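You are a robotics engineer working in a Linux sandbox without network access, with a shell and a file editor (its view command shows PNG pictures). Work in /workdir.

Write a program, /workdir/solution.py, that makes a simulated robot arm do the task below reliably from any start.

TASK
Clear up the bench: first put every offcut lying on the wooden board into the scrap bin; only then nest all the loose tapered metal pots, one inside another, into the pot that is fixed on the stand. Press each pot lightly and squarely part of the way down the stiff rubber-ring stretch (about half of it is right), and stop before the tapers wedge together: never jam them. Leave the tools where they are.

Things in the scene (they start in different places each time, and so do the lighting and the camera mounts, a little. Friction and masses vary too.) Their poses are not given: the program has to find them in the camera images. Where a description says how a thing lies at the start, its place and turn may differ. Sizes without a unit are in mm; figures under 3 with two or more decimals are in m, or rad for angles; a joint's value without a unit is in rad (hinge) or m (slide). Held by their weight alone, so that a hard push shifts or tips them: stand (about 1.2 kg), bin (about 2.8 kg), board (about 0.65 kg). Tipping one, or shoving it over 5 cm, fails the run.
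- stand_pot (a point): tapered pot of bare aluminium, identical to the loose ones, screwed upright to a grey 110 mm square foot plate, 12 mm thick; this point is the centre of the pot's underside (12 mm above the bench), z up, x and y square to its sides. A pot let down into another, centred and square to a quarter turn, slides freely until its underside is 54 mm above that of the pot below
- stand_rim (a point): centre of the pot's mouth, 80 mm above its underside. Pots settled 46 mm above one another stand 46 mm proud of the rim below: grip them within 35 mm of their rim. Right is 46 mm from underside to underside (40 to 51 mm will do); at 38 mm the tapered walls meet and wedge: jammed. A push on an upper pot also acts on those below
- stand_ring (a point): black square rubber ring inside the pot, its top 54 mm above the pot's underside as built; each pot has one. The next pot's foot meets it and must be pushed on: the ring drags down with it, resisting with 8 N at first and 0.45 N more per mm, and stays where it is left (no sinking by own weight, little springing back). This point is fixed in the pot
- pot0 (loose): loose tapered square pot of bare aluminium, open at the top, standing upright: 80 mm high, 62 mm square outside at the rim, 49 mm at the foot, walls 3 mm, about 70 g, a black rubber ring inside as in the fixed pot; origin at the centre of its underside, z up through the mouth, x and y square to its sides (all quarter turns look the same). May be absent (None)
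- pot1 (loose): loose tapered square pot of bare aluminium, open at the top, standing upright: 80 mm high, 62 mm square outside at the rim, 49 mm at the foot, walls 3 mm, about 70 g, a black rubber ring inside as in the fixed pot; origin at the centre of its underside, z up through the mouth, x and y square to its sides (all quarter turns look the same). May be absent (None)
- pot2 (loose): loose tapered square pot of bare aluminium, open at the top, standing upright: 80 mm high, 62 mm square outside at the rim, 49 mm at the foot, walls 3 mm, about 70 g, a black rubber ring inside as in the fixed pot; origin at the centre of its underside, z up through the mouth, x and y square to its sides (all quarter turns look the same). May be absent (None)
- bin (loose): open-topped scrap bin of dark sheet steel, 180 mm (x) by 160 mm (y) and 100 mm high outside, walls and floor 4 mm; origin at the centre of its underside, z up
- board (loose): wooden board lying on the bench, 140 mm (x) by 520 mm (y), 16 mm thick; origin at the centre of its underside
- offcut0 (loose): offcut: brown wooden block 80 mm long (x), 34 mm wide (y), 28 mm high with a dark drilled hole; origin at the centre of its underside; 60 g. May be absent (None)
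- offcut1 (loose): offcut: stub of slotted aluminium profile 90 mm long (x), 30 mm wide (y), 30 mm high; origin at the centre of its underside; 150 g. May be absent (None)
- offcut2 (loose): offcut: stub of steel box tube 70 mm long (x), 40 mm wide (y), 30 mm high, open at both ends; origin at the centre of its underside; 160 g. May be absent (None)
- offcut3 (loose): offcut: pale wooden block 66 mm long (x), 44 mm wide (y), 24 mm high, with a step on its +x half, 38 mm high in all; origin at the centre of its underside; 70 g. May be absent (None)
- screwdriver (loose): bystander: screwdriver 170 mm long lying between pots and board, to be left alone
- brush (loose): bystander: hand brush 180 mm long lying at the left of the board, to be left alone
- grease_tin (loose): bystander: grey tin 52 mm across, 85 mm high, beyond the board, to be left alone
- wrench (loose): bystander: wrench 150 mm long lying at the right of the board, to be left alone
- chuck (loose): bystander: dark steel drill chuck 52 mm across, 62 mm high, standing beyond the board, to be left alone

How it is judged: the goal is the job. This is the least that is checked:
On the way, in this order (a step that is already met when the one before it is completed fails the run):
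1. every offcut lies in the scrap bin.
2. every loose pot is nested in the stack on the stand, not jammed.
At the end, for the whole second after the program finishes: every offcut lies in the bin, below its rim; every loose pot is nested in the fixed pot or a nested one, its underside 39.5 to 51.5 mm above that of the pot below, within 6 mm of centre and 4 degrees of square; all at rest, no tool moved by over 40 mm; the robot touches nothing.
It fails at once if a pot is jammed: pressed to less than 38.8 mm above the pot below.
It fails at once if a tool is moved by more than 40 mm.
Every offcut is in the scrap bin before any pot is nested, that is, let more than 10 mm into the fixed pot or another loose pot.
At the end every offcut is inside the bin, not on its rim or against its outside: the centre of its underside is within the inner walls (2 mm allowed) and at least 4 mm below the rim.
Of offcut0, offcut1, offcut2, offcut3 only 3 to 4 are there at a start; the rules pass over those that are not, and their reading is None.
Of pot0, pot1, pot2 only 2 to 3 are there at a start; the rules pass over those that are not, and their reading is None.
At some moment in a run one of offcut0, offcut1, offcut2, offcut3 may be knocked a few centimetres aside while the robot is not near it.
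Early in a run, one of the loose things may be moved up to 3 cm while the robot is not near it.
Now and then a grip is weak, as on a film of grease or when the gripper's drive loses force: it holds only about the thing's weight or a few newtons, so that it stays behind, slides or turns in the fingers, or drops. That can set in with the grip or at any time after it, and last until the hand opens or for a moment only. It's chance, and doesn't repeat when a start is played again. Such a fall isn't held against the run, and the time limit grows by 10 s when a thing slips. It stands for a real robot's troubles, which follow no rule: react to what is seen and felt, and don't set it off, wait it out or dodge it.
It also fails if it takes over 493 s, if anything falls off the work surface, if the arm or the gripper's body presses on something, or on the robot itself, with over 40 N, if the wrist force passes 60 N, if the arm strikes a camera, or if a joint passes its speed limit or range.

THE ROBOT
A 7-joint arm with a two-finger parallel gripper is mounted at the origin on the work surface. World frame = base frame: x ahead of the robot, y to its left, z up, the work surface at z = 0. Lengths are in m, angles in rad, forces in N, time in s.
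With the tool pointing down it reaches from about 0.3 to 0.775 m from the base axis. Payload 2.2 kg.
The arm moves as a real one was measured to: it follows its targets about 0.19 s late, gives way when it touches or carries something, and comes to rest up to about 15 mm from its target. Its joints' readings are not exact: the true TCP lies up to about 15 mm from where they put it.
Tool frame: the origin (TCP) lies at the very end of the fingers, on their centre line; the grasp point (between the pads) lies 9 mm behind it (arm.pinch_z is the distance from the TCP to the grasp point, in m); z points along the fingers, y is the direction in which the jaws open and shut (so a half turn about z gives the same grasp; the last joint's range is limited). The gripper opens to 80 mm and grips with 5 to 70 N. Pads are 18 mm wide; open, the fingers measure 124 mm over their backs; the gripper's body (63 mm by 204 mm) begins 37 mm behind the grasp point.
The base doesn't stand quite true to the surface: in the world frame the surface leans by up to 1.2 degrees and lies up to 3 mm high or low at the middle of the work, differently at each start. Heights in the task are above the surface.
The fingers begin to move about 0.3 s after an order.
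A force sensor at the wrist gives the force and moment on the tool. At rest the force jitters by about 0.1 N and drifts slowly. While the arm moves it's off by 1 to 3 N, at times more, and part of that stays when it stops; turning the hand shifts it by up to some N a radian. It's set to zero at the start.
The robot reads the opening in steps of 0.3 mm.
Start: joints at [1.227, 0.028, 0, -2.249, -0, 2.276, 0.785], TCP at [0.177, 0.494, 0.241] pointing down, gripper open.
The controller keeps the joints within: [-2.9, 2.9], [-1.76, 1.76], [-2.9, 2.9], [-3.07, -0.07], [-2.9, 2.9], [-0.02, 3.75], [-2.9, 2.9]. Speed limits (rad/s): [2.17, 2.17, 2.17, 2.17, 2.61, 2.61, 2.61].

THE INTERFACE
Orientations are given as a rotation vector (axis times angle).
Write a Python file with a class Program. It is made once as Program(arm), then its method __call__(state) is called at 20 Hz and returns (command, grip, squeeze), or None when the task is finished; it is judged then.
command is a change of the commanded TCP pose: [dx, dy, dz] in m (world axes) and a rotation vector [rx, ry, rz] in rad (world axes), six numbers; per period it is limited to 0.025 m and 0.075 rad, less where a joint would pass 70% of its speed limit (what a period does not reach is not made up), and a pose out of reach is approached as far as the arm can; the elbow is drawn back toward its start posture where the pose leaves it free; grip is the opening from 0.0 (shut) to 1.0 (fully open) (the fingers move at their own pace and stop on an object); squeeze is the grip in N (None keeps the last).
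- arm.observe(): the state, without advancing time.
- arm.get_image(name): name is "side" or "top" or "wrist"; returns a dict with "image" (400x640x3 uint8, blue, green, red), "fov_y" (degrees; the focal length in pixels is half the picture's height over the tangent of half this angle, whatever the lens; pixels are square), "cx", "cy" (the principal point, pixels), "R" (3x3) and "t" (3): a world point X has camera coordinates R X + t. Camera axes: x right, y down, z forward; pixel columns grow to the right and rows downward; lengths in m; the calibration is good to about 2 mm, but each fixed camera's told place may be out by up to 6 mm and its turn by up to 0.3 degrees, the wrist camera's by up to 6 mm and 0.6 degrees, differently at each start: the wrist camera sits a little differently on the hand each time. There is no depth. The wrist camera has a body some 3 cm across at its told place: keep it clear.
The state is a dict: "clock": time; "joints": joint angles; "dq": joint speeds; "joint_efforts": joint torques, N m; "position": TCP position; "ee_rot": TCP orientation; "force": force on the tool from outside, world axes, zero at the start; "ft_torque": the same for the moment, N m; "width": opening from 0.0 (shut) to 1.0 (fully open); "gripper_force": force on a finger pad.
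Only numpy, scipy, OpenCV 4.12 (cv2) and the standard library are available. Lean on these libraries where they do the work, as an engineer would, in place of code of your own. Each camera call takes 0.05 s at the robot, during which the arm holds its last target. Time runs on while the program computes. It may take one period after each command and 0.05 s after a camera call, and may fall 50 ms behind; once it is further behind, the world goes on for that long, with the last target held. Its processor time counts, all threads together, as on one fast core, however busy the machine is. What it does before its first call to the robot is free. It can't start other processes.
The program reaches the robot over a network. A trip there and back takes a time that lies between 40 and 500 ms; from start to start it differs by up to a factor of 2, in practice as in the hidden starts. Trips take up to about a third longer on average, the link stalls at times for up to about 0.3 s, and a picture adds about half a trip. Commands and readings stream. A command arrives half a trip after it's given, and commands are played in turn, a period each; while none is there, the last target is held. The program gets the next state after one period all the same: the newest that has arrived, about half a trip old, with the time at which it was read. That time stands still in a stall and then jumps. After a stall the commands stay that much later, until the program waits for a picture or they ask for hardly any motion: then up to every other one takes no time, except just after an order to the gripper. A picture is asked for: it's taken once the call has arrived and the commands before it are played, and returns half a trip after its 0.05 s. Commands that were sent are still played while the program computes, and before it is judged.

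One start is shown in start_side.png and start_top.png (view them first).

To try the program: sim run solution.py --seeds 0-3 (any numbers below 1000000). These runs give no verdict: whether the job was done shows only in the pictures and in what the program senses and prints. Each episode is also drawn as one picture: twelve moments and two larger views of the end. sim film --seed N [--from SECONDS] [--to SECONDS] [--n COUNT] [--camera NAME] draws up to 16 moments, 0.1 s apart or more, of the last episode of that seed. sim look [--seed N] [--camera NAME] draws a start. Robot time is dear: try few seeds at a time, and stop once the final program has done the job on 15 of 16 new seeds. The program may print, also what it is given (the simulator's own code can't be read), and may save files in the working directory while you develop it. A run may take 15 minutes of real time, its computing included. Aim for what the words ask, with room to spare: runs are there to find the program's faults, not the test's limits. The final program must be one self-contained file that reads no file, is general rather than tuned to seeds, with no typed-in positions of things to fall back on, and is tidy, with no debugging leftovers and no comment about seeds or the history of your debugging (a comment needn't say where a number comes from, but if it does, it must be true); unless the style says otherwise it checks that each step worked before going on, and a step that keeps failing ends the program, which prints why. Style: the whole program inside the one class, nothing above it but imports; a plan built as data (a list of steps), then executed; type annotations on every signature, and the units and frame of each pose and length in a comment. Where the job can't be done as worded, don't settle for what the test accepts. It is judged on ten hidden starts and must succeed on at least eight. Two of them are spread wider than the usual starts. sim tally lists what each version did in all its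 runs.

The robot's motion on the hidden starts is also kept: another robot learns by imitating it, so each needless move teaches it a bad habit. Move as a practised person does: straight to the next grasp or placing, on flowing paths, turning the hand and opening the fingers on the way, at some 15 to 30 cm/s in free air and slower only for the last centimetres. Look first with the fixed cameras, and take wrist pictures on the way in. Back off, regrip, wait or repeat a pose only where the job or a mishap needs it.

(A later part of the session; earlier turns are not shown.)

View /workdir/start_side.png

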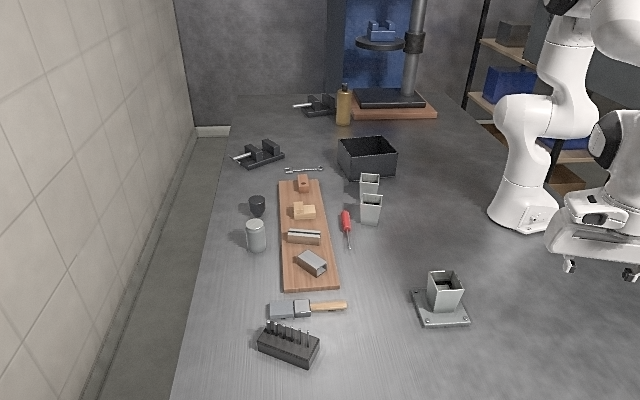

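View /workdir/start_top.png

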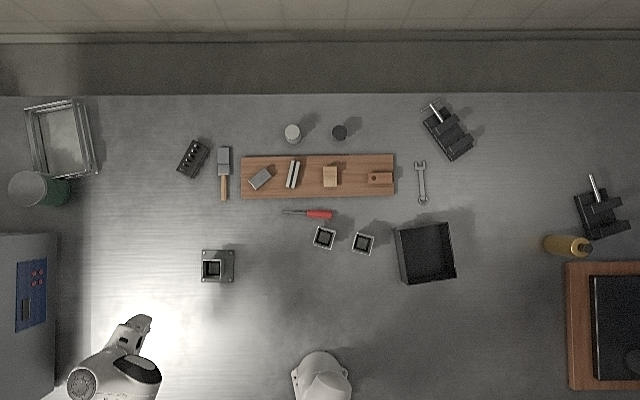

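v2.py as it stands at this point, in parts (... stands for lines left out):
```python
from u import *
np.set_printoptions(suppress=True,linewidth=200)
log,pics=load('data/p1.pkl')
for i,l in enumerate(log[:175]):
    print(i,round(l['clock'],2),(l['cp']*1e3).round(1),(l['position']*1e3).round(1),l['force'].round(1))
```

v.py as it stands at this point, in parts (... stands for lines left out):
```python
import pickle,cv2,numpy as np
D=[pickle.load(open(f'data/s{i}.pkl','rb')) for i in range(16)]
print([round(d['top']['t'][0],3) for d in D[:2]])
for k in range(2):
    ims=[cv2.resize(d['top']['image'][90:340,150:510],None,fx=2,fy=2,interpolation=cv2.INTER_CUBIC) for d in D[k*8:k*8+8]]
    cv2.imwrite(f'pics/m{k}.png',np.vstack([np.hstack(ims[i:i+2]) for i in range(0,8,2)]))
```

```bash
cd /workdir; python3 - <<'E'
from u import *
log,pics=load('data/p1.pkl')
print([(round(l['clock'],2),l['g'],round(l['width'],2)) for l in log[-42:]])
E
cat > solution.py <<'E'
"""Bin the offcuts, then nest the loose pots into the pot on the stand."""
from __future__ import annotations

from collections import deque
from dataclasses import dataclass
from typing import Any, Callable, Iterator

import cv2
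import numpy as np
from scipy.optimize import least_squares
from scipy.spatial.transform import Rotation


class Program:
    """Surveys the bench, builds a plan (a list of steps) and executes it, checking each step.

    Lengths are in m, angles in rad, forces in N, times in s. A pose is [x, y, z, yaw, tilt_x, tilt_y]: a yaw
    about z, then a tilt given as a rotation vector about x and y. Poses are in one of three frames:
      world: the base frame as the fixed cameras see it;
      arm:   the base frame as the joint readings and the wrist camera see it (a centimetre or two from world);
      hand:  at the TCP, x toward the wrist camera, y along the jaws' travel, z up the fingers toward the wrist.
    The pose of the hand is that of the hand frame, in the arm frame unless said otherwise.
    """

    PERIOD = 0.05          # s between commands
    LAG = 0.19             # s by which the arm follows its target
    CRUISE = 0.28          # m/s in free air
    ACCELERATION = 0.9     # m/s^2
    JAWS = 0.08            # m between the pads when fully open
    SQUEEZE = 50.0         # N
    ATTEMPTS = 5           # tries of one step before giving up
    POT_HEIGHT = 0.08      # m, underside to rim
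    RING_MEETS = 0.054     # m, rim above the rim below when a pot's foot meets the ring
    SEATED = 0.0465        # m, rim above the rim below that the press aims for
    RING_FORCE = 8.0       # N at which a ring starts to move
    RING_RATE = 450.0      # N/m more as it is pushed down
    ARM_RATE = 1000.0      # N/m with which the arm gives way

    class Mishap(Exception):
        """A step did not work; the message says why."""

    @dataclass
    class Shape:
        """Wire model of a thing; lengths in m, in the thing's own frame."""
        size: tuple[float, float, float]   # extent along x, y, z
        turn: float                        # smallest yaw, rad, after which it looks the same
        edges: np.ndarray                  # (n, 2, 3) end points
        sign: np.ndarray                   # (n,) the edge's left side is: 1 brighter, -1 darker, 2 warmer, 0 either
        faces: np.ndarray                  # (n, 2, 3) outward normals of the faces that meet at the edge

    @dataclass(eq=False)
    class Thing:
        """Something on the bench."""
        name: str
        shape: Program.Shape
        pose: np.ndarray                   # world frame
        rating: float = 0.0                # how well the top camera showed it, 0 to 1

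    @dataclass
    class Step:
        """One entry of the plan."""
        title: str
        action: Callable[..., Iterator[np.ndarray]]
        things: tuple[Program.Thing, ...] = ()

    class View:
        """One picture, with its camera placed in the frame in which things are sought."""

        def __init__(self, shot: dict[str, Any], to_camera: np.ndarray) -> None:
            """to_camera: 4x4 transform, m, from that frame to the camera's."""
            image = shot["image"].astype(np.float32)
            focal = image.shape[0] / 2 / np.tan(np.radians(shot["fov_y"]) / 2)
            self.lens = np.array([[focal, 0, shot["cx"]], [0, focal, shot["cy"]], [0, 0, 1]])
            blue, _, red = cv2.split(image)
            self.tone = cv2.merge([np.log(cv2.cvtColor(image, cv2.COLOR_BGR2GRAY) + 20),
                                   2 * (red - blue) / (red + blue + 40)])       # brightness, warmth
            self.slopes: dict[float, np.ndarray] = {}
            self.place(to_camera)

        def place(self, to_camera: np.ndarray) -> None:
            """Express the camera in another frame; to_camera as above."""
            self.to_camera = to_camera
            self.matrix = self.lens @ to_camera[:3]
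            self.eye = np.linalg.inv(to_camera)[:3, 3]

        def project(self, points: np.ndarray) -> np.ndarray:
            """Pixels (..., 2) of points (..., 3), m, in the view's frame."""
            matrix = self.matrix.astype(points.dtype)
            image = matrix[:, :3] @ points.reshape(-1, 3).T + matrix[:, 3:]
            return (image[:2] / np.maximum(image[2], 1e-3)).T.reshape(*points.shape[:-1], 2)

        def slope(self, blur: float) -> np.ndarray:
            """Gradients of the tone at a blur in pixels, scaled to read as the height of a step."""
            if blur not in self.slopes:
                soft = cv2.GaussianBlur(self.tone, (0, 0), blur)
                scale = 2.5 * np.hypot(blur, 0.9) / 8
                self.slopes[blur] = cv2.merge([cv2.Sobel(soft, -1, 1, 0, scale=scale),
                                               cv2.Sobel(soft, -1, 0, 1, scale=scale)])
            return self.slopes[blur]

        @staticmethod
        def sample(layer: np.ndarray, pixels: np.ndarray) -> np.ndarray:
            """Values (n, ..., channels) of a layer at pixels (n, ..., 2); zero outside the picture."""
            grid = np.ascontiguousarray(pixels.reshape(len(pixels), -1, 2), np.float32)
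            parts = [cv2.remap(layer, grid[i:i + 30000], None, cv2.INTER_LINEAR) for i in range(0, len(grid), 30000)]
            return np.concatenate(parts).reshape(*pixels.shape[:-1], -1)

    # ------------------------------------------------------------------ the plan and its execution

    def __init__(self, arm: Any) -> None:
        cv2.setNumThreads(1)
        self.arm = arm
        self.build_shapes()
        self.state: dict[str, Any] = arm.observe()
        self.aim = self.hand()                     # hand pose that is wanted now
        self.trim = np.zeros(6)                    # added to the aim to cancel the arm's sag and sticking
        self.sent: deque[np.ndarray] = deque([self.aim.copy()] * 40, maxlen=40)   # latest commanded hand poses
        self.opening = self.JAWS                   # m between the pads that is ordered
        self.trip = 0.5                            # s there and back over the network
        self.told_mount = np.eye(4)                # hand frame to wrist camera, m, as told
        self.mount = np.eye(4)                     # the same, as calibrated on the fingertips
        self.shift = np.zeros(6)                   # arm frame minus world frame at the latest sighting
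        self.offcuts: list[Program.Thing] = []     # not yet in the bin
        self.pots: list[Program.Thing] = []        # not yet nested
        self.binned: list[Program.Thing] = []
        self.bin_sighted: np.ndarray | None = None  # pose of the bin, arm frame
        self.plan = [self.Step("survey the bench", self.survey)]
        self.commands = self.execute()

    def __call__(self, state: dict[str, Any]) -> tuple[np.ndarray, float, float] | None:
        self.state = state
        command = next(self.commands, None)
        return None if command is None else (command, self.opening / self.JAWS, self.SQUEEZE)

    def execute(self) -> Iterator[np.ndarray]:
        """Run the plan, trying each step again after a mishap; a step may put new steps into the plan."""
        while self.plan:
            step = self.plan.pop(0)
            for _ in range(self.ATTEMPTS):
                try:
                    yield from step.action(*step.things)
                    print(f"{self.state['clock']:5.1f} s  done: {step.title}")
                    break
                except self.Mishap as mishap:
                    reason = str(mishap)
                    print(f"{self.state['clock']:5.1f} s  {step.title}: {reason}")
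            else:
                print(f"Giving up: '{step.title}' failed {self.ATTEMPTS} times, last because {reason}.")
                return

    def offcut_steps(self) -> list[Program.Step]:
        """Steps that clear the known offcuts, starting with the one nearest to the hand."""
        order = sorted(self.offcuts, key=lambda thing: np.linalg.norm(thing.pose[:2] - self.aim[:2]))
        return ([self.Step(f"bin the {thing.name}", self.bin_offcut, (thing,)) for thing in order]
                + [self.Step("check that the board is clear", self.check_board)])

    def pot_steps(self) -> list[Program.Step]:
        """Steps that nest the known pots; those near the stand go first, while the stack is low."""
        order = sorted(self.pots, key=lambda thing: np.linalg.norm(thing.pose[:2] - self.stack.pose[:2]))
        return ([self.Step(f"nest {thing.name}", self.nest_pot, (thing,)) for thing in order]
                + [self.Step("withdraw", self.withdraw)])

#STEPS#
    # ------------------------------------------------------------------ geometry

    @staticmethod
    def frame(pose: np.ndarray) -> np.ndarray:
        """4x4 transform, m, of a pose."""
        out = np.eye(4)
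        out[:3, :3] = cv2.Rodrigues(np.array([pose[4], pose[5], 0.0]))[0] @ cv2.Rodrigues(np.array([0.0, 0.0, pose[3]]))[0]
        out[:3, 3] = pose[:3]
        return out

    @classmethod
    def pose_of(cls, transform: np.ndarray, near: float) -> np.ndarray:
        """Pose of a 4x4 transform, m, with its yaw within half a turn of `near`, rad."""
        up = transform[:3, 2]
        tilt = np.array([-up[1], up[0], 0.0]) / np.sinc(np.arccos(np.clip(up[2], -1, 1)) / np.pi)
        level = cv2.Rodrigues(-tilt)[0] @ transform[:3, 0]
        return np.r_[transform[:3, 3], cls.nearest(np.arctan2(level[1], level[0]), near, 2 * np.pi), tilt[:2]]

    @staticmethod
    def nearest(angle: float, near: float, turn: float) -> float:
        """The angle, give or take multiples of `turn`, that is closest to `near`; all in rad."""
        return angle + turn * round((near - angle) / turn)

    @classmethod
    def put(cls, pose: np.ndarray, points: np.ndarray) -> np.ndarray:
        """Points (..., 3), m, of a thing's own frame in the frame in which its pose is given."""
        transform = cls.frame(pose)
        return points @ transform[:3, :3].T + transform[:3, 3]

    @staticmethod
    def raised(pose: np.ndarray, height: float) -> np.ndarray:
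        """The same pose, higher by `height`, m."""
        return pose + [0, 0, height, 0, 0, 0]

    @staticmethod
    def loop(half_x: float, half_y: float, z: float, x: float = 0.0) -> np.ndarray:
        """Corners, m, counter-clockwise, of a level rectangle centred at (x, 0, z)."""
        return np.array([[x + half_x, -half_y, z], [x + half_x, half_y, z],
                         [x - half_x, half_y, z], [x - half_x, -half_y, z]])

    @staticmethod
    def outline(corners: np.ndarray, sign: int = 0) -> list[tuple]:
        """Edges of a level polygon, m, that is seen from above."""
        up = np.array([0.0, 0.0, 1.0])
        return [(a, b, sign, up, up) for a, b in zip(corners, np.roll(corners, -1, 0))]

    @staticmethod
    def walls(top: np.ndarray, foot: np.ndarray) -> list[tuple]:
        """Upright and bottom edges of the walls between two loops, m."""
        normals = np.cross(np.roll(foot, -1, 0) - foot, top - foot)
        normals /= np.linalg.norm(normals, axis=1, keepdims=True)
        return [edge for i in range(4) for edge in ((top[i], foot[i], 0, normals[i], normals[i - 1]),
                                                    (foot[i], foot[(i + 1) % 4], 0, normals[i], normals[i]))]

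    @classmethod
    def wire(cls, size: tuple[float, float, float], turn: float, edges: list[tuple],
             piece: float = 0.045) -> Program.Shape:
        """A wire model whose edges are cut into pieces no longer than `piece`, m."""
        rows = []
        for a, b, sign, one, other in edges:
            cuts = np.linspace(a, b, int(np.ceil(np.linalg.norm(b - a) / piece - 1e-6)) + 1)
            rows += [((p, q), sign, (one, other)) for p, q in zip(cuts, cuts[1:])]
        return cls.Shape(size, turn, *(np.array(column, np.float32) for column in zip(*rows)))

    def build_shapes(self) -> None:
        """Wire models of the things and the fingertips; m, origins at the underside unless said otherwise."""
        loop, outline, walls, wire = self.loop, self.outline, self.walls, self.wire

        def block(x: float, y: float, z: float) -> list[tuple]:
            return outline(loop(x / 2, y / 2, z)) + walls(loop(x / 2, y / 2, z), loop(x / 2, y / 2, 0))

        def disc(radius: float, z: float, count: int, x: float = 0.0) -> np.ndarray:
            angles = np.arange(count) * 2 * np.pi / count
            return np.c_[x + radius * np.cos(angles), radius * np.sin(angles), np.full(count, z)]

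        # Pots have their origin at the centre of the mouth. The top camera blurs the rim into a bright line.
        size, quarter = (0.062, 0.062, 0.0), np.pi / 2
        rim, inner, foot = loop(0.031, 0.031, 0), loop(0.028, 0.028, 0), loop(0.0245, 0.0245, -self.POT_HEIGHT)
        plate = outline(loop(0.055, 0.055, -self.POT_HEIGHT))
        self.pot = wire(size, quarter, outline(rim) + outline(inner, -1) + walls(rim, foot), 0.032)
        self.mouth = wire(size, quarter, outline(rim) + outline(inner, -1), 0.032)
        self.pot_from_top = wire(size, quarter, outline(loop(0.033, 0.033, 0), 1) + outline(loop(0.027, 0.027, 0), -1)
                                 + outline(loop(0.016, 0.016, -0.026), 1), 0.07)
        self.pot_from_side = wire(size, quarter, outline(rim) + walls(rim, foot))
        self.stand_from_top = wire(size, quarter, plate, 0.055)
        self.stand_from_side = wire(size, quarter, outline(rim) + walls(rim, foot) + plate, 0.055)
        front = outline(loop(0.012, 0.031, 0, 0.019))[:2] + outline(loop(0.012, 0.031, 0, 0.019))[3:] \
            + outline(loop(0.0105, 0.028, 0, 0.0175), -1)[:2] + outline(loop(0.0105, 0.028, 0, 0.0175), -1)[3:]
        self.pot_in_hand = wire(size, quarter, front + walls(rim, foot)[:3], 0.022)

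        self.board_shape = wire((0.14, 0.52, 0.016), np.pi, outline(loop(0.07, 0.26, 0.016), 2), 0.07)
        self.bin_shape = wire((0.18, 0.16, 0.1), np.pi, block(0.18, 0.16, 0.1), 0.06)
        self.bin_rim = wire((0.18, 0.16, 0.1), np.pi, outline(loop(0.09, 0.08, 0.1)) + outline(loop(0.086, 0.076, 0.1)))
        self.tin_shape = wire((0.052, 0.052, 0.085), 0.0, outline(disc(0.025, 0.085, 10)))
        low, high = loop(0.0165, 0.022, 0.024, -0.0165), loop(0.0165, 0.022, 0.038, 0.0165)
        self.offcut_shapes = {
            "profile": wire((0.09, 0.03, 0.03), np.pi, block(0.09, 0.03, 0.03) + outline(loop(0.045, 0.004, 0.03), -1)[1::2]),
            "tube": wire((0.07, 0.04, 0.03), np.pi, block(0.07, 0.04, 0.03)),
            "stepped block": wire((0.066, 0.044, 0.038), 2 * np.pi, outline(high) + outline(low)[1:]
                                  + walls(np.r_[high[:2], low[2:]], loop(0.033, 0.022, 0))),
            "drilled block": wire((0.08, 0.034, 0.028), 2 * np.pi,
                                  block(0.08, 0.034, 0.028) + outline(disc(0.008, 0.028, 6, 0.02), -1))}

        # One open fingertip, mm, hand frame: the tip's front edge, the seam between black pad and white finger
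        # (front, top), the finger's back, the pad's face and the finger's end.
        marks = [((8.7, 40.5, 4.7), (8.7, 48.5, 4.7), -1), ((8.7, 49.2, 4.7), (8.5, 49.3, 18.2), -1),
                 ((8.2, 48.7, 18.4), (1.0, 47.7, 20.0), -1), ((8.8, 54.3, 4.7), (9.0, 54.4, 18.2), 1),
                 ((-2.0, 40.0, 2.7), (-8.0, 40.0, 2.7), 0), ((9.0, 49.5, 4.2), (9.0, 53.5, 4.2), 1)]
        up = np.array([0.0, 0.0, 1.0])
        self.fingers = wire((0.018, 0.08, 0.018), 0.0, [
            (np.array(a) * [1, side, 1] / 1000, np.array(b) * [1, side, 1] / 1000, sign * side, up, up)
            for a, b, sign in marks for side in (1, -1)])

    # ------------------------------------------------------------------ matching wire models to pictures

    @staticmethod
    def contrast(slopes: np.ndarray, normals: np.ndarray, sign: np.ndarray) -> np.ndarray:
        """Height of the step across an edge, from sampled slopes (..., 4) and unit normals (..., 2)."""
        light = slopes[..., 0] * normals[..., 0] + slopes[..., 2] * normals[..., 1]
        warmth = slopes[..., 1] * normals[..., 0] + slopes[..., 3] * normals[..., 1]
        return np.where(sign == 0, np.sqrt(light ** 2 + warmth ** 2),
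                        np.maximum(np.where(sign == 2, warmth, light * sign), 0))

    @staticmethod
    def facing(shape: Program.Shape, eye: np.ndarray) -> np.ndarray:
        """Weights (n, edges), 0 for hidden edges, for cameras at eye (n, 3), m, in the shape's frame."""
        ahead = eye @ shape.faces.reshape(-1, 3).T - (shape.faces * shape.edges[:, :1]).sum(-1).ravel()
        ahead = np.maximum(ahead[:, 0::2], ahead[:, 1::2]) / np.linalg.norm(eye, axis=1, keepdims=True)
        return np.clip(4 * ahead - 0.2, 0, 1) * np.where(shape.faces[:, 0, 2] > 0.9, 1, 0.5).astype(np.float32)

    def match(self, view: Program.View, shape: Program.Shape, poses: np.ndarray, blur: float) -> np.ndarray:
        """How well, 0 to 1, a picture shows all of a shape's edges at each of the poses (n, 6), view's frame."""
        if len(poses) > 1500:
            return np.concatenate([self.match(view, shape, poses[i:i + 1500], blur) for i in range(0, len(poses), 1500)])
        turns = np.zeros((len(poses), 3, 3), np.float32)
        turns[:, 0, 0] = turns[:, 1, 1] = np.cos(poses[:, 3])
        turns[:, 1, 0], turns[:, 0, 1], turns[:, 2, 2] = np.sin(poses[:, 3]), -np.sin(poses[:, 3]), 1
        if poses[:, 4:].any():
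            turns = Rotation.from_rotvec(np.c_[poses[:, 4:], np.zeros(len(poses))]).as_matrix().astype(np.float32) @ turns
        seen = self.facing(shape, np.einsum("nji,nj->ni", turns, (view.eye - poses[:, :3]).astype(np.float32)))
        used = seen.any(0)
        if not used.any():
            return np.zeros(len(poses))
        ends = shape.edges[used].reshape(-1, 3) @ turns.transpose(0, 2, 1) + poses[:, None, :3].astype(np.float32)
        pixels = view.project(ends).reshape(len(poses), -1, 2, 2)
        start = np.ascontiguousarray(pixels[:, :, 0])
        along = np.ascontiguousarray(pixels[:, :, 1] - pixels[:, :, 0])
        length = np.sqrt(along[..., 0] ** 2 + along[..., 1] ** 2) + 1e-6
        normals = np.stack([along[..., 1] / length, -along[..., 0] / length], -1)
        slopes = sum(view.sample(view.slope(blur), start + share * along) for share in (0.125, 0.375, 0.625, 0.875))
        step = self.contrast(slopes / 4, normals, shape.sign[used])
        weights = seen[:, used] * np.minimum(length / 4, 1) + 1e-6
        return np.exp((weights * np.log(0.15 + step / (step + 0.15))).sum(1) / weights.sum(1)) - 0.15

    def rater(self, view: Program.View, shape: Program.Shape) -> Callable[[np.ndarray, float], np.ndarray]:
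        """`match` for one picture and one shape."""
        return lambda poses, blur: self.match(view, shape, poses, blur)

    @staticmethod
    def lattice(pose: np.ndarray, reach: tuple[float, ...], step: tuple[float, ...]) -> np.ndarray:
        """Poses (n, 6) within reach of a pose, a step apart, in its first coordinates (m, rad)."""
        counts = [int(np.ceil(r / s - 1e-6)) if s else 0 for r, s in zip(reach, step)]
        axes = [np.arange(-n, n + 1) * s for n, s in zip(counts, step)] + [np.zeros(1)] * (6 - len(counts))
        return pose + np.stack(np.meshgrid(*axes, indexing="ij"), -1).reshape(-1, 6)

    def climb(self, rate: Callable[[np.ndarray, float], np.ndarray], poses: np.ndarray, step: tuple[float, ...],
              blurs: tuple[float, ...], keep: int = 12) -> tuple[float, np.ndarray]:
        """Beam search, ever finer, from poses a step (m, rad) apart: the best rating and its pose."""
        moves = self.lattice(np.zeros(6), step, step)
        scores = rate(poses, blurs[0])
        for blur in blurs[1:]:
            moves = moves / 2
            poses = (poses[np.argsort(-scores)[:keep], None] + moves).reshape(-1, 6)
            poses = poses[np.unique((poses @ np.sqrt([2, 3, 5, 7, 11, 13])).round(9), return_index=True)[1]]
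            scores = rate(poses, blur)
        return float(scores.max()), poses[scores.argmax()]

    def seek(self, rate: Callable[[np.ndarray, float], np.ndarray], pose: np.ndarray, reach: tuple[float, ...],
             step: tuple[float, ...], blurs: tuple[float, ...]) -> tuple[float, np.ndarray]:
        """The best rating and pose within reach (m, rad) of a pose."""
        return self.climb(rate, self.lattice(pose, reach, step), step, blurs)

    def peaks(self, rate: Callable[[np.ndarray, float], np.ndarray], poses: np.ndarray, step: tuple[float, ...],
              blurs: tuple[float, ...], count: int, apart: float) -> list[tuple[float, np.ndarray]]:
        """The best (rating, pose) pairs, refined, that lie at least `apart`, m, from one another."""
        scores, found = rate(poses, blurs[0]) if len(poses) else np.zeros(0), []
        while len(found) < count and len(poses):
            near = np.linalg.norm(poses[:, :2] - poses[scores.argmax(), :2], axis=1) < apart
            found.append(self.climb(rate, poses[near][np.argsort(-scores[near])[:16]], step, blurs, 16))
            poses, scores = poses[~near], scores[~near]
        return sorted(found, key=lambda pair: -pair[0])

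    def polish(self, view: Program.View, shape: Program.Shape, pose: np.ndarray, slack: tuple[float, ...]) -> np.ndarray:
        """Least-squares fit of a shape's edges from a close pose; slack (m, rad): how far each coordinate may be off."""
        prior, scale = pose.copy(), np.array(slack)
        points = shape.edges[:, :1] + np.array([0.2, 0.5, 0.8])[:, None] * (shape.edges[:, 1:] - shape.edges[:, :1])
        for reach in (3.0, 2.0, 1.5):                                   # pixels searched across each edge
            seen = self.facing(shape, (np.linalg.inv(self.frame(pose))[:3] @ np.r_[view.eye, 1])[None])[0]
            pixels = view.project(self.put(pose, points))
            along = (pixels[:, 2] - pixels[:, 0])[:, None]
            normals = along[..., ::-1] * [1, -1] / (np.linalg.norm(along, axis=-1, keepdims=True) + 1e-6)
            shifts = np.arange(-reach, reach + 0.1, 0.25)
            across = pixels[:, :, None] + shifts[:, None] * normals[:, :, None]
            slopes = sum(view.sample(view.slope(0.7), across + slide * along[:, :, None])
                         for slide in (-0.2, -0.1, 0, 0.1, 0.2)) / 5
            step = self.contrast(slopes, normals[:, :, None], shape.sign[:, None, None])
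            peak, height = step.argmax(-1), step.max(-1)
            crest = np.maximum(step - 0.8 * height[..., None], 0) + 1e-9
            found = pixels + ((crest * shifts).sum(-1) / crest.sum(-1))[..., None] * normals
            weights = seen[:, None] * height / (height + 0.1) * (peak > 0) * (peak < len(shifts) - 1)

            def misfit(change: np.ndarray) -> np.ndarray:
                off = ((view.project(self.put(prior + change * scale, points)) - found) * normals).sum(-1)
                return np.r_[(weights * off).ravel(), 0.5 * change]

            pose = prior + scale * least_squares(misfit, (pose - prior) / scale, loss="soft_l1", f_scale=0.4, max_nfev=6).x
        return pose

    # ------------------------------------------------------------------ the fixed cameras

    def picture(self, camera: str) -> Program.View:
        """Take a picture: a fixed camera's is in the world frame, the wrist camera's in the arm frame."""
        before = self.arm.observe()["clock"]
        shot = self.arm.get_image(camera)
        self.state = self.arm.observe()
        pause = self.state["clock"] - before
        self.sent.extend([self.sent[-1]] * round(pause / self.PERIOD))
        to_camera = np.vstack([np.c_[shot["R"], shot["t"]], [0, 0, 0, 1]])
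        if camera == "wrist":
            to_camera = self.mount @ np.linalg.inv(self.told_mount) @ to_camera
        return self.View(shot, to_camera)

    @staticmethod
    def spread(places: np.ndarray, z: float, turn: float, step: float = np.pi / 12) -> np.ndarray:
        """Poses (n, 6) at each of the places (x, y) and height z, m, yawed in steps up to `turn`, rad."""
        yaws = np.arange(0, max(turn, step) - 1e-6, step)
        poses = np.zeros((len(places), len(yaws), 6))
        poses[..., :2], poses[..., 2], poses[..., 3] = places[:, None, :2], z, yaws
        return poses.reshape(-1, 6)

    def bench(self, step: float) -> np.ndarray:
        """Places (n, 2), m, world frame, a step apart, over the part of the bench that the arm can serve."""
        places = self.lattice(np.zeros(6), (0.82, 0.82), (step, step))[:, :2]
        radius = np.linalg.norm(places, axis=1)
        return places[(radius > 0.27) & (radius < 0.82) & (places[:, 0] > 0.15)]

    @staticmethod
    def strongest(view: Program.View, layer: np.ndarray, places: np.ndarray, z: float, count: int) -> np.ndarray:
        """Those `count` of the places (x, y) at height z, m, world frame, where a layer of a picture is highest."""
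        values = view.sample(layer, view.project(np.c_[places[:, :2], np.full(len(places), z)]))[:, 0]
        return places[np.argsort(-values)[:count]]

    def confirm(self, rate: Callable[[np.ndarray, float], np.ndarray], pose: np.ndarray) -> float:
        """The side camera's rating of a pose from the top camera; the two disagree by a centimetre or two."""
        return self.seek(rate, pose, (0.016, 0.024, 0, 0), (0.004, 0.004, 0, 0.1), (1.0, 0.7))[0]

    def find_board(self, top: Program.View) -> Program.Thing:
        """The board: a wood-coloured patch of the right size."""
        wood = cv2.morphologyEx((top.tone[..., 1] > 0.18).astype(np.uint8), cv2.MORPH_OPEN, np.ones((3, 3)))
        found = []
        for contour in cv2.findContours(wood, cv2.RETR_EXTERNAL, cv2.CHAIN_APPROX_SIMPLE)[0]:
            rays = np.c_[contour[:, 0], np.ones(len(contour))] @ np.linalg.inv(top.matrix[:, :3]).T
            patch = (top.eye + rays * ((self.board_shape.size[2] - top.eye[2]) / rays[:, 2:]))[:, :2]
            centre, sides, angle = cv2.minAreaRect(patch.astype(np.float32))
            if 0.4 < max(sides) < 0.75 and 0.1 < min(sides) < 0.3 and np.hypot(*centre) < 0.85:
                guess = np.r_[centre, 0, np.radians(angle) + np.pi / 2 * (sides[0] > sides[1]), 0, 0]
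                found.append(self.seek(self.rater(top, self.board_shape), guess, (0.04, 0.056, 0, 0.2),
                                       (0.008, 0.008, 0, 0.04), (2.0, 1.0, 0.7)))
        if not found:
            raise self.Mishap("the board is not to be seen")
        rating, pose = max(found, key=lambda pair: pair[0])
        return self.Thing("board", self.board_shape, pose, rating)

    def find_bin(self, top: Program.View, side: Program.View) -> Program.Thing:
        """The bin; the side camera settles which way round the nearly square box stands."""
        rate = self.rater(top, self.bin_shape)
        rough = self.climb(rate, self.spread(self.bench(0.02), 0, np.pi / 2), (0.02, 0.02, 0, 0.26), (3.0, 2.0))[1]
        both = [self.seek(rate, rough + [0, 0, 0, turn, 0, 0], (0.02, 0.02, 0, 0.1), (0.004, 0.004, 0, 0.05), (1.0, 0.7))
                for turn in (0, np.pi / 2)]
        rating, pose = max(both, key=lambda pair: pair[0] + self.confirm(self.rater(side, self.bin_shape), pair[1]))
        if rating < 0.4:
            raise self.Mishap("the bin is not to be seen")
        return self.Thing("bin", self.bin_shape, pose, rating)

    def find_tin(self, top: Program.View) -> list[Program.Thing]:
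        """The two round things beyond the board, both taken to be as tall as the grease tin."""
        places = self.lattice(np.r_[self.board.pose[:2] + [0.17, 0], 0, 0, 0, 0], (0.13, 0.3), (0.005, 0.005))
        found = self.peaks(self.rater(top, self.tin_shape), places, (0.005, 0.005), (1.0, 0.7), 2, 0.045)
        return [self.Thing("tool", self.tin_shape, pose, rating) for rating, pose in found]

    def pot_candidates(self, top: Program.View) -> list[tuple[float, np.ndarray]]:
        """Ratings and world poses of what looks like a pot's mouth, sought where there are thin dark lines."""
        lines = cv2.blur(cv2.morphologyEx(top.tone[..., 0], cv2.MORPH_BLACKHAT, np.ones((7, 7))), (13, 13))
        poses = self.spread(self.strongest(top, lines, self.bench(0.005), 0.06, 6000), self.POT_HEIGHT, np.pi / 2)
        return self.peaks(self.rater(top, self.pot_from_top), poses, (0.005, 0.005, 0, 0.26), (1.0, 0.7, 0.5), 7, 0.055)

    def find_pots(self, top: Program.View, side: Program.View) -> tuple[Program.Thing, list[Program.Thing]]:
        """The pot on the stand, told by its foot plate, and the loose pots."""
        candidates = self.pot_candidates(top)

        def on_plate(pose: np.ndarray) -> np.ndarray:
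            return np.r_[top.eye + (pose[:3] - top.eye) * (1 - 0.012 / (top.eye[2] - pose[2])), pose[3:]]

        def as_stand(pair: tuple[float, np.ndarray]) -> float:
            plate = self.seek(self.rater(top, self.stand_from_top), on_plate(pair[1]), (0.006, 0.006, 0, 0.1),
                              (0.003, 0.003, 0, 0.05), (0.7, 0.7))[0]
            return 0.5 * pair[0] + plate + self.confirm(self.rater(side, self.stand_from_side), on_plate(pair[1]))

        rating, pose = max(candidates, key=as_stand)
        stand = self.Thing("stack", self.mouth, on_plate(pose), rating)
        loose = [(rating + 0.5 * self.confirm(self.rater(side, self.pot_from_side), pose), pose)
                 for rating, pose in candidates if np.linalg.norm(pose[:2] - stand.pose[:2]) > 0.07]
        loose = [pair for pair in sorted(loose, key=lambda pair: -pair[0])[:3] if pair[0] > 0.67]
        return stand, [self.Thing(f"pot {i + 1}", self.pot, pose, rating) for i, (rating, pose) in enumerate(loose)]

    def offcut_rater(self, view: Program.View, name: str, shape: Program.Shape,
                     ground: float = -np.inf) -> Callable[[np.ndarray, float], np.ndarray]:
        """Edge match, marked down where the top is not the offcut's colour, or wood darker than `ground` (a shadow)."""
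        spots = self.loop(0.3 * shape.size[0], 0.3 * shape.size[1], 0) @ [1, 1j, 0]

        def rate(poses: np.ndarray, blur: float) -> np.ndarray:
            turned = spots * np.exp(1j * poses[:, 3:4])
            points = poses[:, None, :3] + np.stack([turned.real, turned.imag, np.full(turned.shape, shape.size[2])], -1)
            light, warmth = view.sample(view.tone, view.project(points)).T
            if "block" in name:
                lit = (light.sum(0) - light.min(0)) / 3 - ground
                colour = np.clip((warmth.min(0) - 0.1) / 0.1, 0, 1) * np.clip(1.3 + lit / 0.3, 0, 1)
            else:
                colour = np.clip((0.3 - warmth.max(0)) / 0.1, 0, 1)
            scores = np.zeros(len(poses))
            if colour.max() > 0.5:
                scores[colour > 0.5] = self.match(view, shape, poses[colour > 0.5], blur)
            return scores * colour

        return rate

    def find_offcuts(self, top: Program.View, names: list[str]) -> list[Program.Thing]:
        """Those of the named offcuts that lie on the board; the most telling shapes claim their places first."""
        height = self.board_shape.size[2]
        places = self.put(self.board.pose, self.lattice(np.zeros(6), (0.06, 0.25), (0.004, 0.004))[:, :3] + [0, 0, height])
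        ground = float(np.median(top.sample(top.tone, top.project(places))[:, 0]))
        light = top.tone[..., 0]
        busy = cv2.blur(np.abs(top.slope(1.0)).sum(-1), (15, 15))
        holes = cv2.morphologyEx(cv2.GaussianBlur(light, (0, 0), 1.0), cv2.MORPH_BLACKHAT, np.ones((7, 7)))
        found: list[Program.Thing] = []
        for name in names:
            shape = self.offcut_shapes[name]
            if name == "drilled block":                                  # sought around its hole
                poses = self.spread(self.strongest(top, holes, places, height + shape.size[2], 300), height, shape.turn)
                poses[:, :2] -= 0.02 * np.c_[np.cos(poses[:, 3]), np.sin(poses[:, 3])]
            else:
                poses = self.spread(self.strongest(top, busy, places, height + shape.size[2], 1500), height, np.pi)
                poses = poses if shape.turn == np.pi else np.r_[poses, poses + [0, 0, 0, np.pi, 0, 0]]
            rate = self.offcut_rater(top, name, shape, ground + 0.15 * (name == "stepped block"))
            for rating, pose in self.peaks(rate, poses, (0.004, 0.004, 0, 0.26), (1.0, 0.7, 0.5), 2, 0.05)[:1]:
                if rating > 0.0:
                    found.append(self.Thing(name, shape, pose, rating))
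                    if rating > 0.5:
                        places = places[np.linalg.norm(places[:, :2] - pose[:2], axis=1) > 0.052]
        return found
E
cat > t6.py <<'E'
from u import *
import time,sys
from solution import Program as P
np.set_printoptions(suppress=True,precision=2,linewidth=200)
def T(c):
    M=np.eye(4);M[:3,:3]=c['R'];M[:3,3]=c['t'];return M
p=P.__new__(P);p.build_shapes()
def draw(im,v,sh,pose,k=1,col=(0,255,0)):
    eye=np.linalg.inv(p.frame(pose))[:3]@np.r_[v.eye,1]; w=p.facing(sh,eye[None])[0]
    for e,s in zip(v.project(p.put(pose,sh.edges)),w):
        if s>0: cv2.line(im,*[tuple((((q+.5)*k-.5)*16).astype(int).tolist()) for q in e],col,1,cv2.LINE_AA,4)
if __name__=='__main__':
  ims=[];cv2.setNumThreads(1)
  for i in range(40):
    d=load(f'data/s{i}.pkl');v=P.View(d['top'],T(d['top']));sd=P.View(d['side'],T(d['side']));ts=[time.time()]
    im=cv2.resize(d['top']['image'],None,fx=2,fy=2,interpolation=cv2.INTER_CUBIC)
    p.board=p.find_board(v);b=p.find_bin(v,sd);tins=p.find_tin(v);ts.append(time.time())
    st,pots=p.find_pots(v,sd);ts.append(time.time())
    off=p.find_offcuts(v,list(p.offcut_shapes));ts.append(time.time())
    for t in [p.board,b]+tins: draw(im,v,t.shape,t.pose,2)
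    for t in pots: draw(im,v,p.mouth,t.pose,2,(0,255,255))
    draw(im,v,p.stand_from_side,st.pose,2,(255,0,255))
    for t in off: draw(im,v,t.shape,t.pose,2,(255,0,0) if t.rating>.5 else (0,0,255))
    print(i,np.array([t.rating for t in pots]),[(t.name[:4],round(t.rating,2)) for t in off],np.diff(ts),'r %.2f'%max(np.hypot(*t.pose[:2]) for t in off),'stand %.2f'%np.hypot(*st.pose[:2]))
    ims.append(im[200:600,320:1000])
  for k in range(3): cv2.imwrite(f'pics/m{k}.png',np.vstack([np.hstack((ims+ims)[i:i+3]) for i in range(k*15,k*15+15,3)]))
E
export OMP_NUM_THREADS=1 OPENBLAS_NUM_THREADS=1; python3 t6.py
```

View /workdir/pics/m0.png

```text
[(43.91, 0.6, 0.92), (43.96, 0.6, 0.86), (44.01, 0.3, 0.8), (44.88, 0.3, 0.6), (44.92, 0.3, 0.6), (44.97, 0.3, 0.6), (45.02, 0.3, 0.6), (45.08, 0.3, 0.6), (45.12, 0.3, 0.6), (45.17, 0.3, 0.6), (45.23, 0.3, 0.6), (45.27, 0.3, 0.6), (45.33, 0.3, 0.6), (45.37, 0.3, 0.6), (45.42, 0.3, 0.6), (45.48, 0.3, 0.6), (45.52, 0.3, 0.6), (45.58, 0.3, 0.6), (45.62, 0.3, 0.6), (45.67, 0.3, 0.58), (45.73, 0.3, 0.52), (45.77, 0.3, 0.47), (45.83, 0.0, 0.41), (46.68, 0.0, 0.3), (46.73, 0.0, 0.3), (46.78, 0.0, 0.3), (46.83, 0.0, 0.3), (46.88, 0.0, 0.3), (46.93, 0.0, 0.3), (46.98, 0.0, 0.3), (47.03, 0.0, 0.3), (47.08, 0.0, 0.3), (47.12, 0.0, 0.3), (47.18, 0.0, 0.3), (47.23, 0.0, 0.3), (47.28, 0.0, 0.3), (47.33, 0.0, 0.3), (47.38, 0.0, 0.3), (47.43, 0.0, 0.3), (47.48, 0.0, 0.29), (47.53, 0.0, 0.24), (47.58, 0.0, 0.19)]
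0 [1.09 1.06] [('prof', 0.88), ('tube', 0.79), ('step', 0.61), ('dril', 0.44)] [0.23 0.22 0.14] r 0.73 stand 0.66
1 [0.92 0.91 0.88] [('prof', 0.81), ('tube', 0.84), ('step', 0.81), ('dril', 0.64)] [0.23 0.21 0.17] r 0.69 stand 0.54
2 [1.03 0.98 0.96] [('prof', 0.8), ('tube', 0.78), ('step', 0.62), ('dril', 0.44)] [0.17 0.2  0.21] r 0.70 stand 0.64
3 [0.93 0.88] [('prof', 0.83), ('tube', 0.77), ('step', 0.82), ('dril', 0.68)] [0.15 0.18 0.17] r 0.66 stand 0.44
4 [1.1  1.04] [('prof', 0.81), ('tube', 0.76), ('step', 0.78), ('dril', 0.43)] [0.16 0.17 0.15] r 0.71 stand 0.63
5 [1.09 1.05 0.95] [('prof', 0.84), ('tube', 0.77), ('step', 0.51), ('dril', 0.54)] [0.21 0.21 0.17] r 0.71 stand 0.57
6 [0.96 0.92 0.9 ] [('prof', 0.81), ('tube', 0.83), ('step', 0.81), ('dril', 0.71)] [0.16 0.2  0.19] r 0.61 stand 0.63
7 [1.02 0.97] [('prof', 0.84), ('tube', 0.78), ('step', 0.78), ('dril', 0.55)] [0.2  0.21 0.19] r 0.62 stand 0.68
8 [1.1  0.92 0.85] [('prof', 0.85), ('tube', 0.84), ('step', 0.5), ('dril', 0.73)] [0.17 0.19 0.17] r 0.71 stand 0.66
9 [0.94 0.91 0.82] [('prof', 0.81), ('tube', 0.37), ('step', 0.72), ('dril', 0.68)] [0.18 0.21 0.17] r 0.68 stand 0.65
10 [0.96 0.94] [('prof', 0.84), ('tube', 0.77), ('step', 0.48), ('dril', 0.69)] [0.19 0.21 0.17] r 0.70 stand 0.69
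11 [0.93 0.91 0.83] [('prof', 0.37), ('tube', 0.82), ('step', 0.81), ('dril', 0.73)] [0.2  0.22 0.2 ] r 0.71 stand 0.45
12 [1.05 1.05] [('prof', 0.32), ('tube', 0.77), ('step', 0.66), ('dril', 0.64)] [0.22 0.2  0.16] r 0.69 stand 0.53
13 [0.91 0.84 0.83] [('prof', 0.83), ('tube', 0.81), ('step', 0.71), ('dril', 0.45)] [0.17 0.19 0.16] r 0.73 stand 0.60
14 [0.97 0.86] [('prof', 0.83), ('tube', 0.81), ('step', 0.77), ('dril', 0.69)] [0.23 0.22 0.19] r 0.71 stand 0.51
15 [0.87 0.83] [('prof', 0.81), ('tube', 0.81), ('step', 0.68), ('dril', 0.61)] [0.18 0.21 0.21] r 0.67 stand 0.51
16 [1.12 1.09 1.04] [('prof', 0.35), ('tube', 0.79), ('step', 0.78), ('dril', 0.75)] [0.2  0.2  0.17] r 0.71 stand 0.48
17 [1.05 1.03 1.01] [('prof', 0.82), ('tube', 0.73), ('step', 0.75), ('dril', 0.58)] [0.19 0.18 0.16] r 0.67 stand 0.59
18 [0.99 0.93] [('prof', 0.79), ('tube', 0.79), ('step', 0.71), ('dril', 0.45)] [0.17 0.21 0.14] r 0.70 stand 0.62
19 [1.1  1.04 0.98] [('prof', 0.83), ('tube', 0.76), ('step', 0.77), ('dril', 0.71)] [0.17 0.2  0.21] r 0.71 stand 0.50
20 [0.95 0.87] [('prof', 0.84), ('tube', 0.49), ('step', 0.74), ('dril', 0.72)] [0.19 0.19 0.18] r 0.73 stand 0.58
21 [0.87 0.84] [('prof', 0.79), ('tube', 0.74), ('step', 0.7), ('dril', 0.49)] [0.17 0.21 0.2 ] r 0.72 stand 0.58
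22 [1.06 0.97 0.71] [('prof', 0.87), ('tube', 0.85), ('step', 0.54), ('dril', 0.71)] [0.19 0.22 0.2 ] r 0.63 stand 0.54
23 [1.07 1.05 0.91] [('prof', 0.85), ('tube', 0.33), ('step', 0.78), ('dril', 0.63)] [0.19 0.2  0.2 ] r 0.71 stand 0.54
24 [1.09 1.07 0.95] [('prof', 0.84), ('tube', 0.82), ('step', 0.77), ('dril', 0.69)] [0.18 0.2  0.19] r 0.70 stand 0.53
25 [0.97 0.94 0.92] [('prof', 0.81), ('tube', 0.74), ('step', 0.74), ('dril', 0.68)] [0.18 0.18 0.19] r 0.70 stand 0.53
26 [1.06 1.01 0.94] [('prof', 0.83), ('tube', 0.77), ('step', 0.83), ('dril', 0.45)] [0.19 0.22 0.19] r 0.71 stand 0.57
27 [0.93 0.88 0.87] [('prof', 0.82), ('tube', 0.85), ('step', 0.8), ('dril', 0.69)] [0.21 0.2  0.17] r 0.68 stand 0.56
28 [1.17 1.11] [('prof', 0.83), ('tube', 0.8), ('step', 0.44), ('dril', 0.69)] [0.17 0.2  0.16] r 0.67 stand 0.57
29 [0.99 0.95 0.89] [('prof', 0.86), ('tube', 0.8), ('step', 0.8), ('dril', 0.74)] [0.19 0.19 0.2 ] r 0.70 stand 0.49
30 [0.88 0.86] [('prof', 0.83), ('tube', 0.81), ('step', 0.7), ('dril', 0.73)] [0.18 0.22 0.2 ] r 0.69 stand 0.53
31 [0.94 0.91 0.84] [('prof', 0.84), ('tube', 0.84), ('step', 0.81), ('dril', 0.63)] [0.2  0.21 0.19] r 0.71 stand 0.50
32 [1.04 1.01] [('prof', 0.32), ('tube', 0.81), ('step', 0.79), ('dril', 0.71)] [0.21 0.21 0.24] r 0.65 stand 0.51
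33 [1.03 0.77] [('prof', 0.83), ('tube', 0.79), ('step', 0.74), ('dril', 0.69)] [0.18 0.19 0.19] r 0.63 stand 0.59
34 [1.09 1.07] [('prof', 0.84), ('tube', 0.79), ('step', 0.47), ('dril', 0.74)] [0.17 0.19 0.15] r 0.71 stand 0.62
35 [1.09 1.03 0.99] [('prof', 0.83), ('tube', 0.78), ('step', 0.75), ('dril', 0.72)] [0.22 0.2  0.17] r 0.71 stand 0.61
36 [1.   0.98 0.68] [('prof', 0.82), ('tube', 0.79), ('step', 0.74), ('dril', 0.68)] [0.18 0.18 0.19] r 0.68 stand 0.66
37 [1.19 0.94] [('prof', 0.84), ('tube', 0.68), ('step', 0.77), ('dril', 0.76)] [0.22 0.24 0.18] r 0.66 stand 0.52
38 [0.97 0.92] [('prof', 0.8), ('tube', 0.81), ('step', 0.77), ('dril', 0.71)] [0.21 0.24 0.22] r 0.60 stand 0.61
39 [1.   0.92 0.78] [('prof', 0.87), ('tube', 0.41), ('step', 0.77), ('dril', 0.73)] [0.21 0.22 0.19] r 0.71 stand 0.58
```

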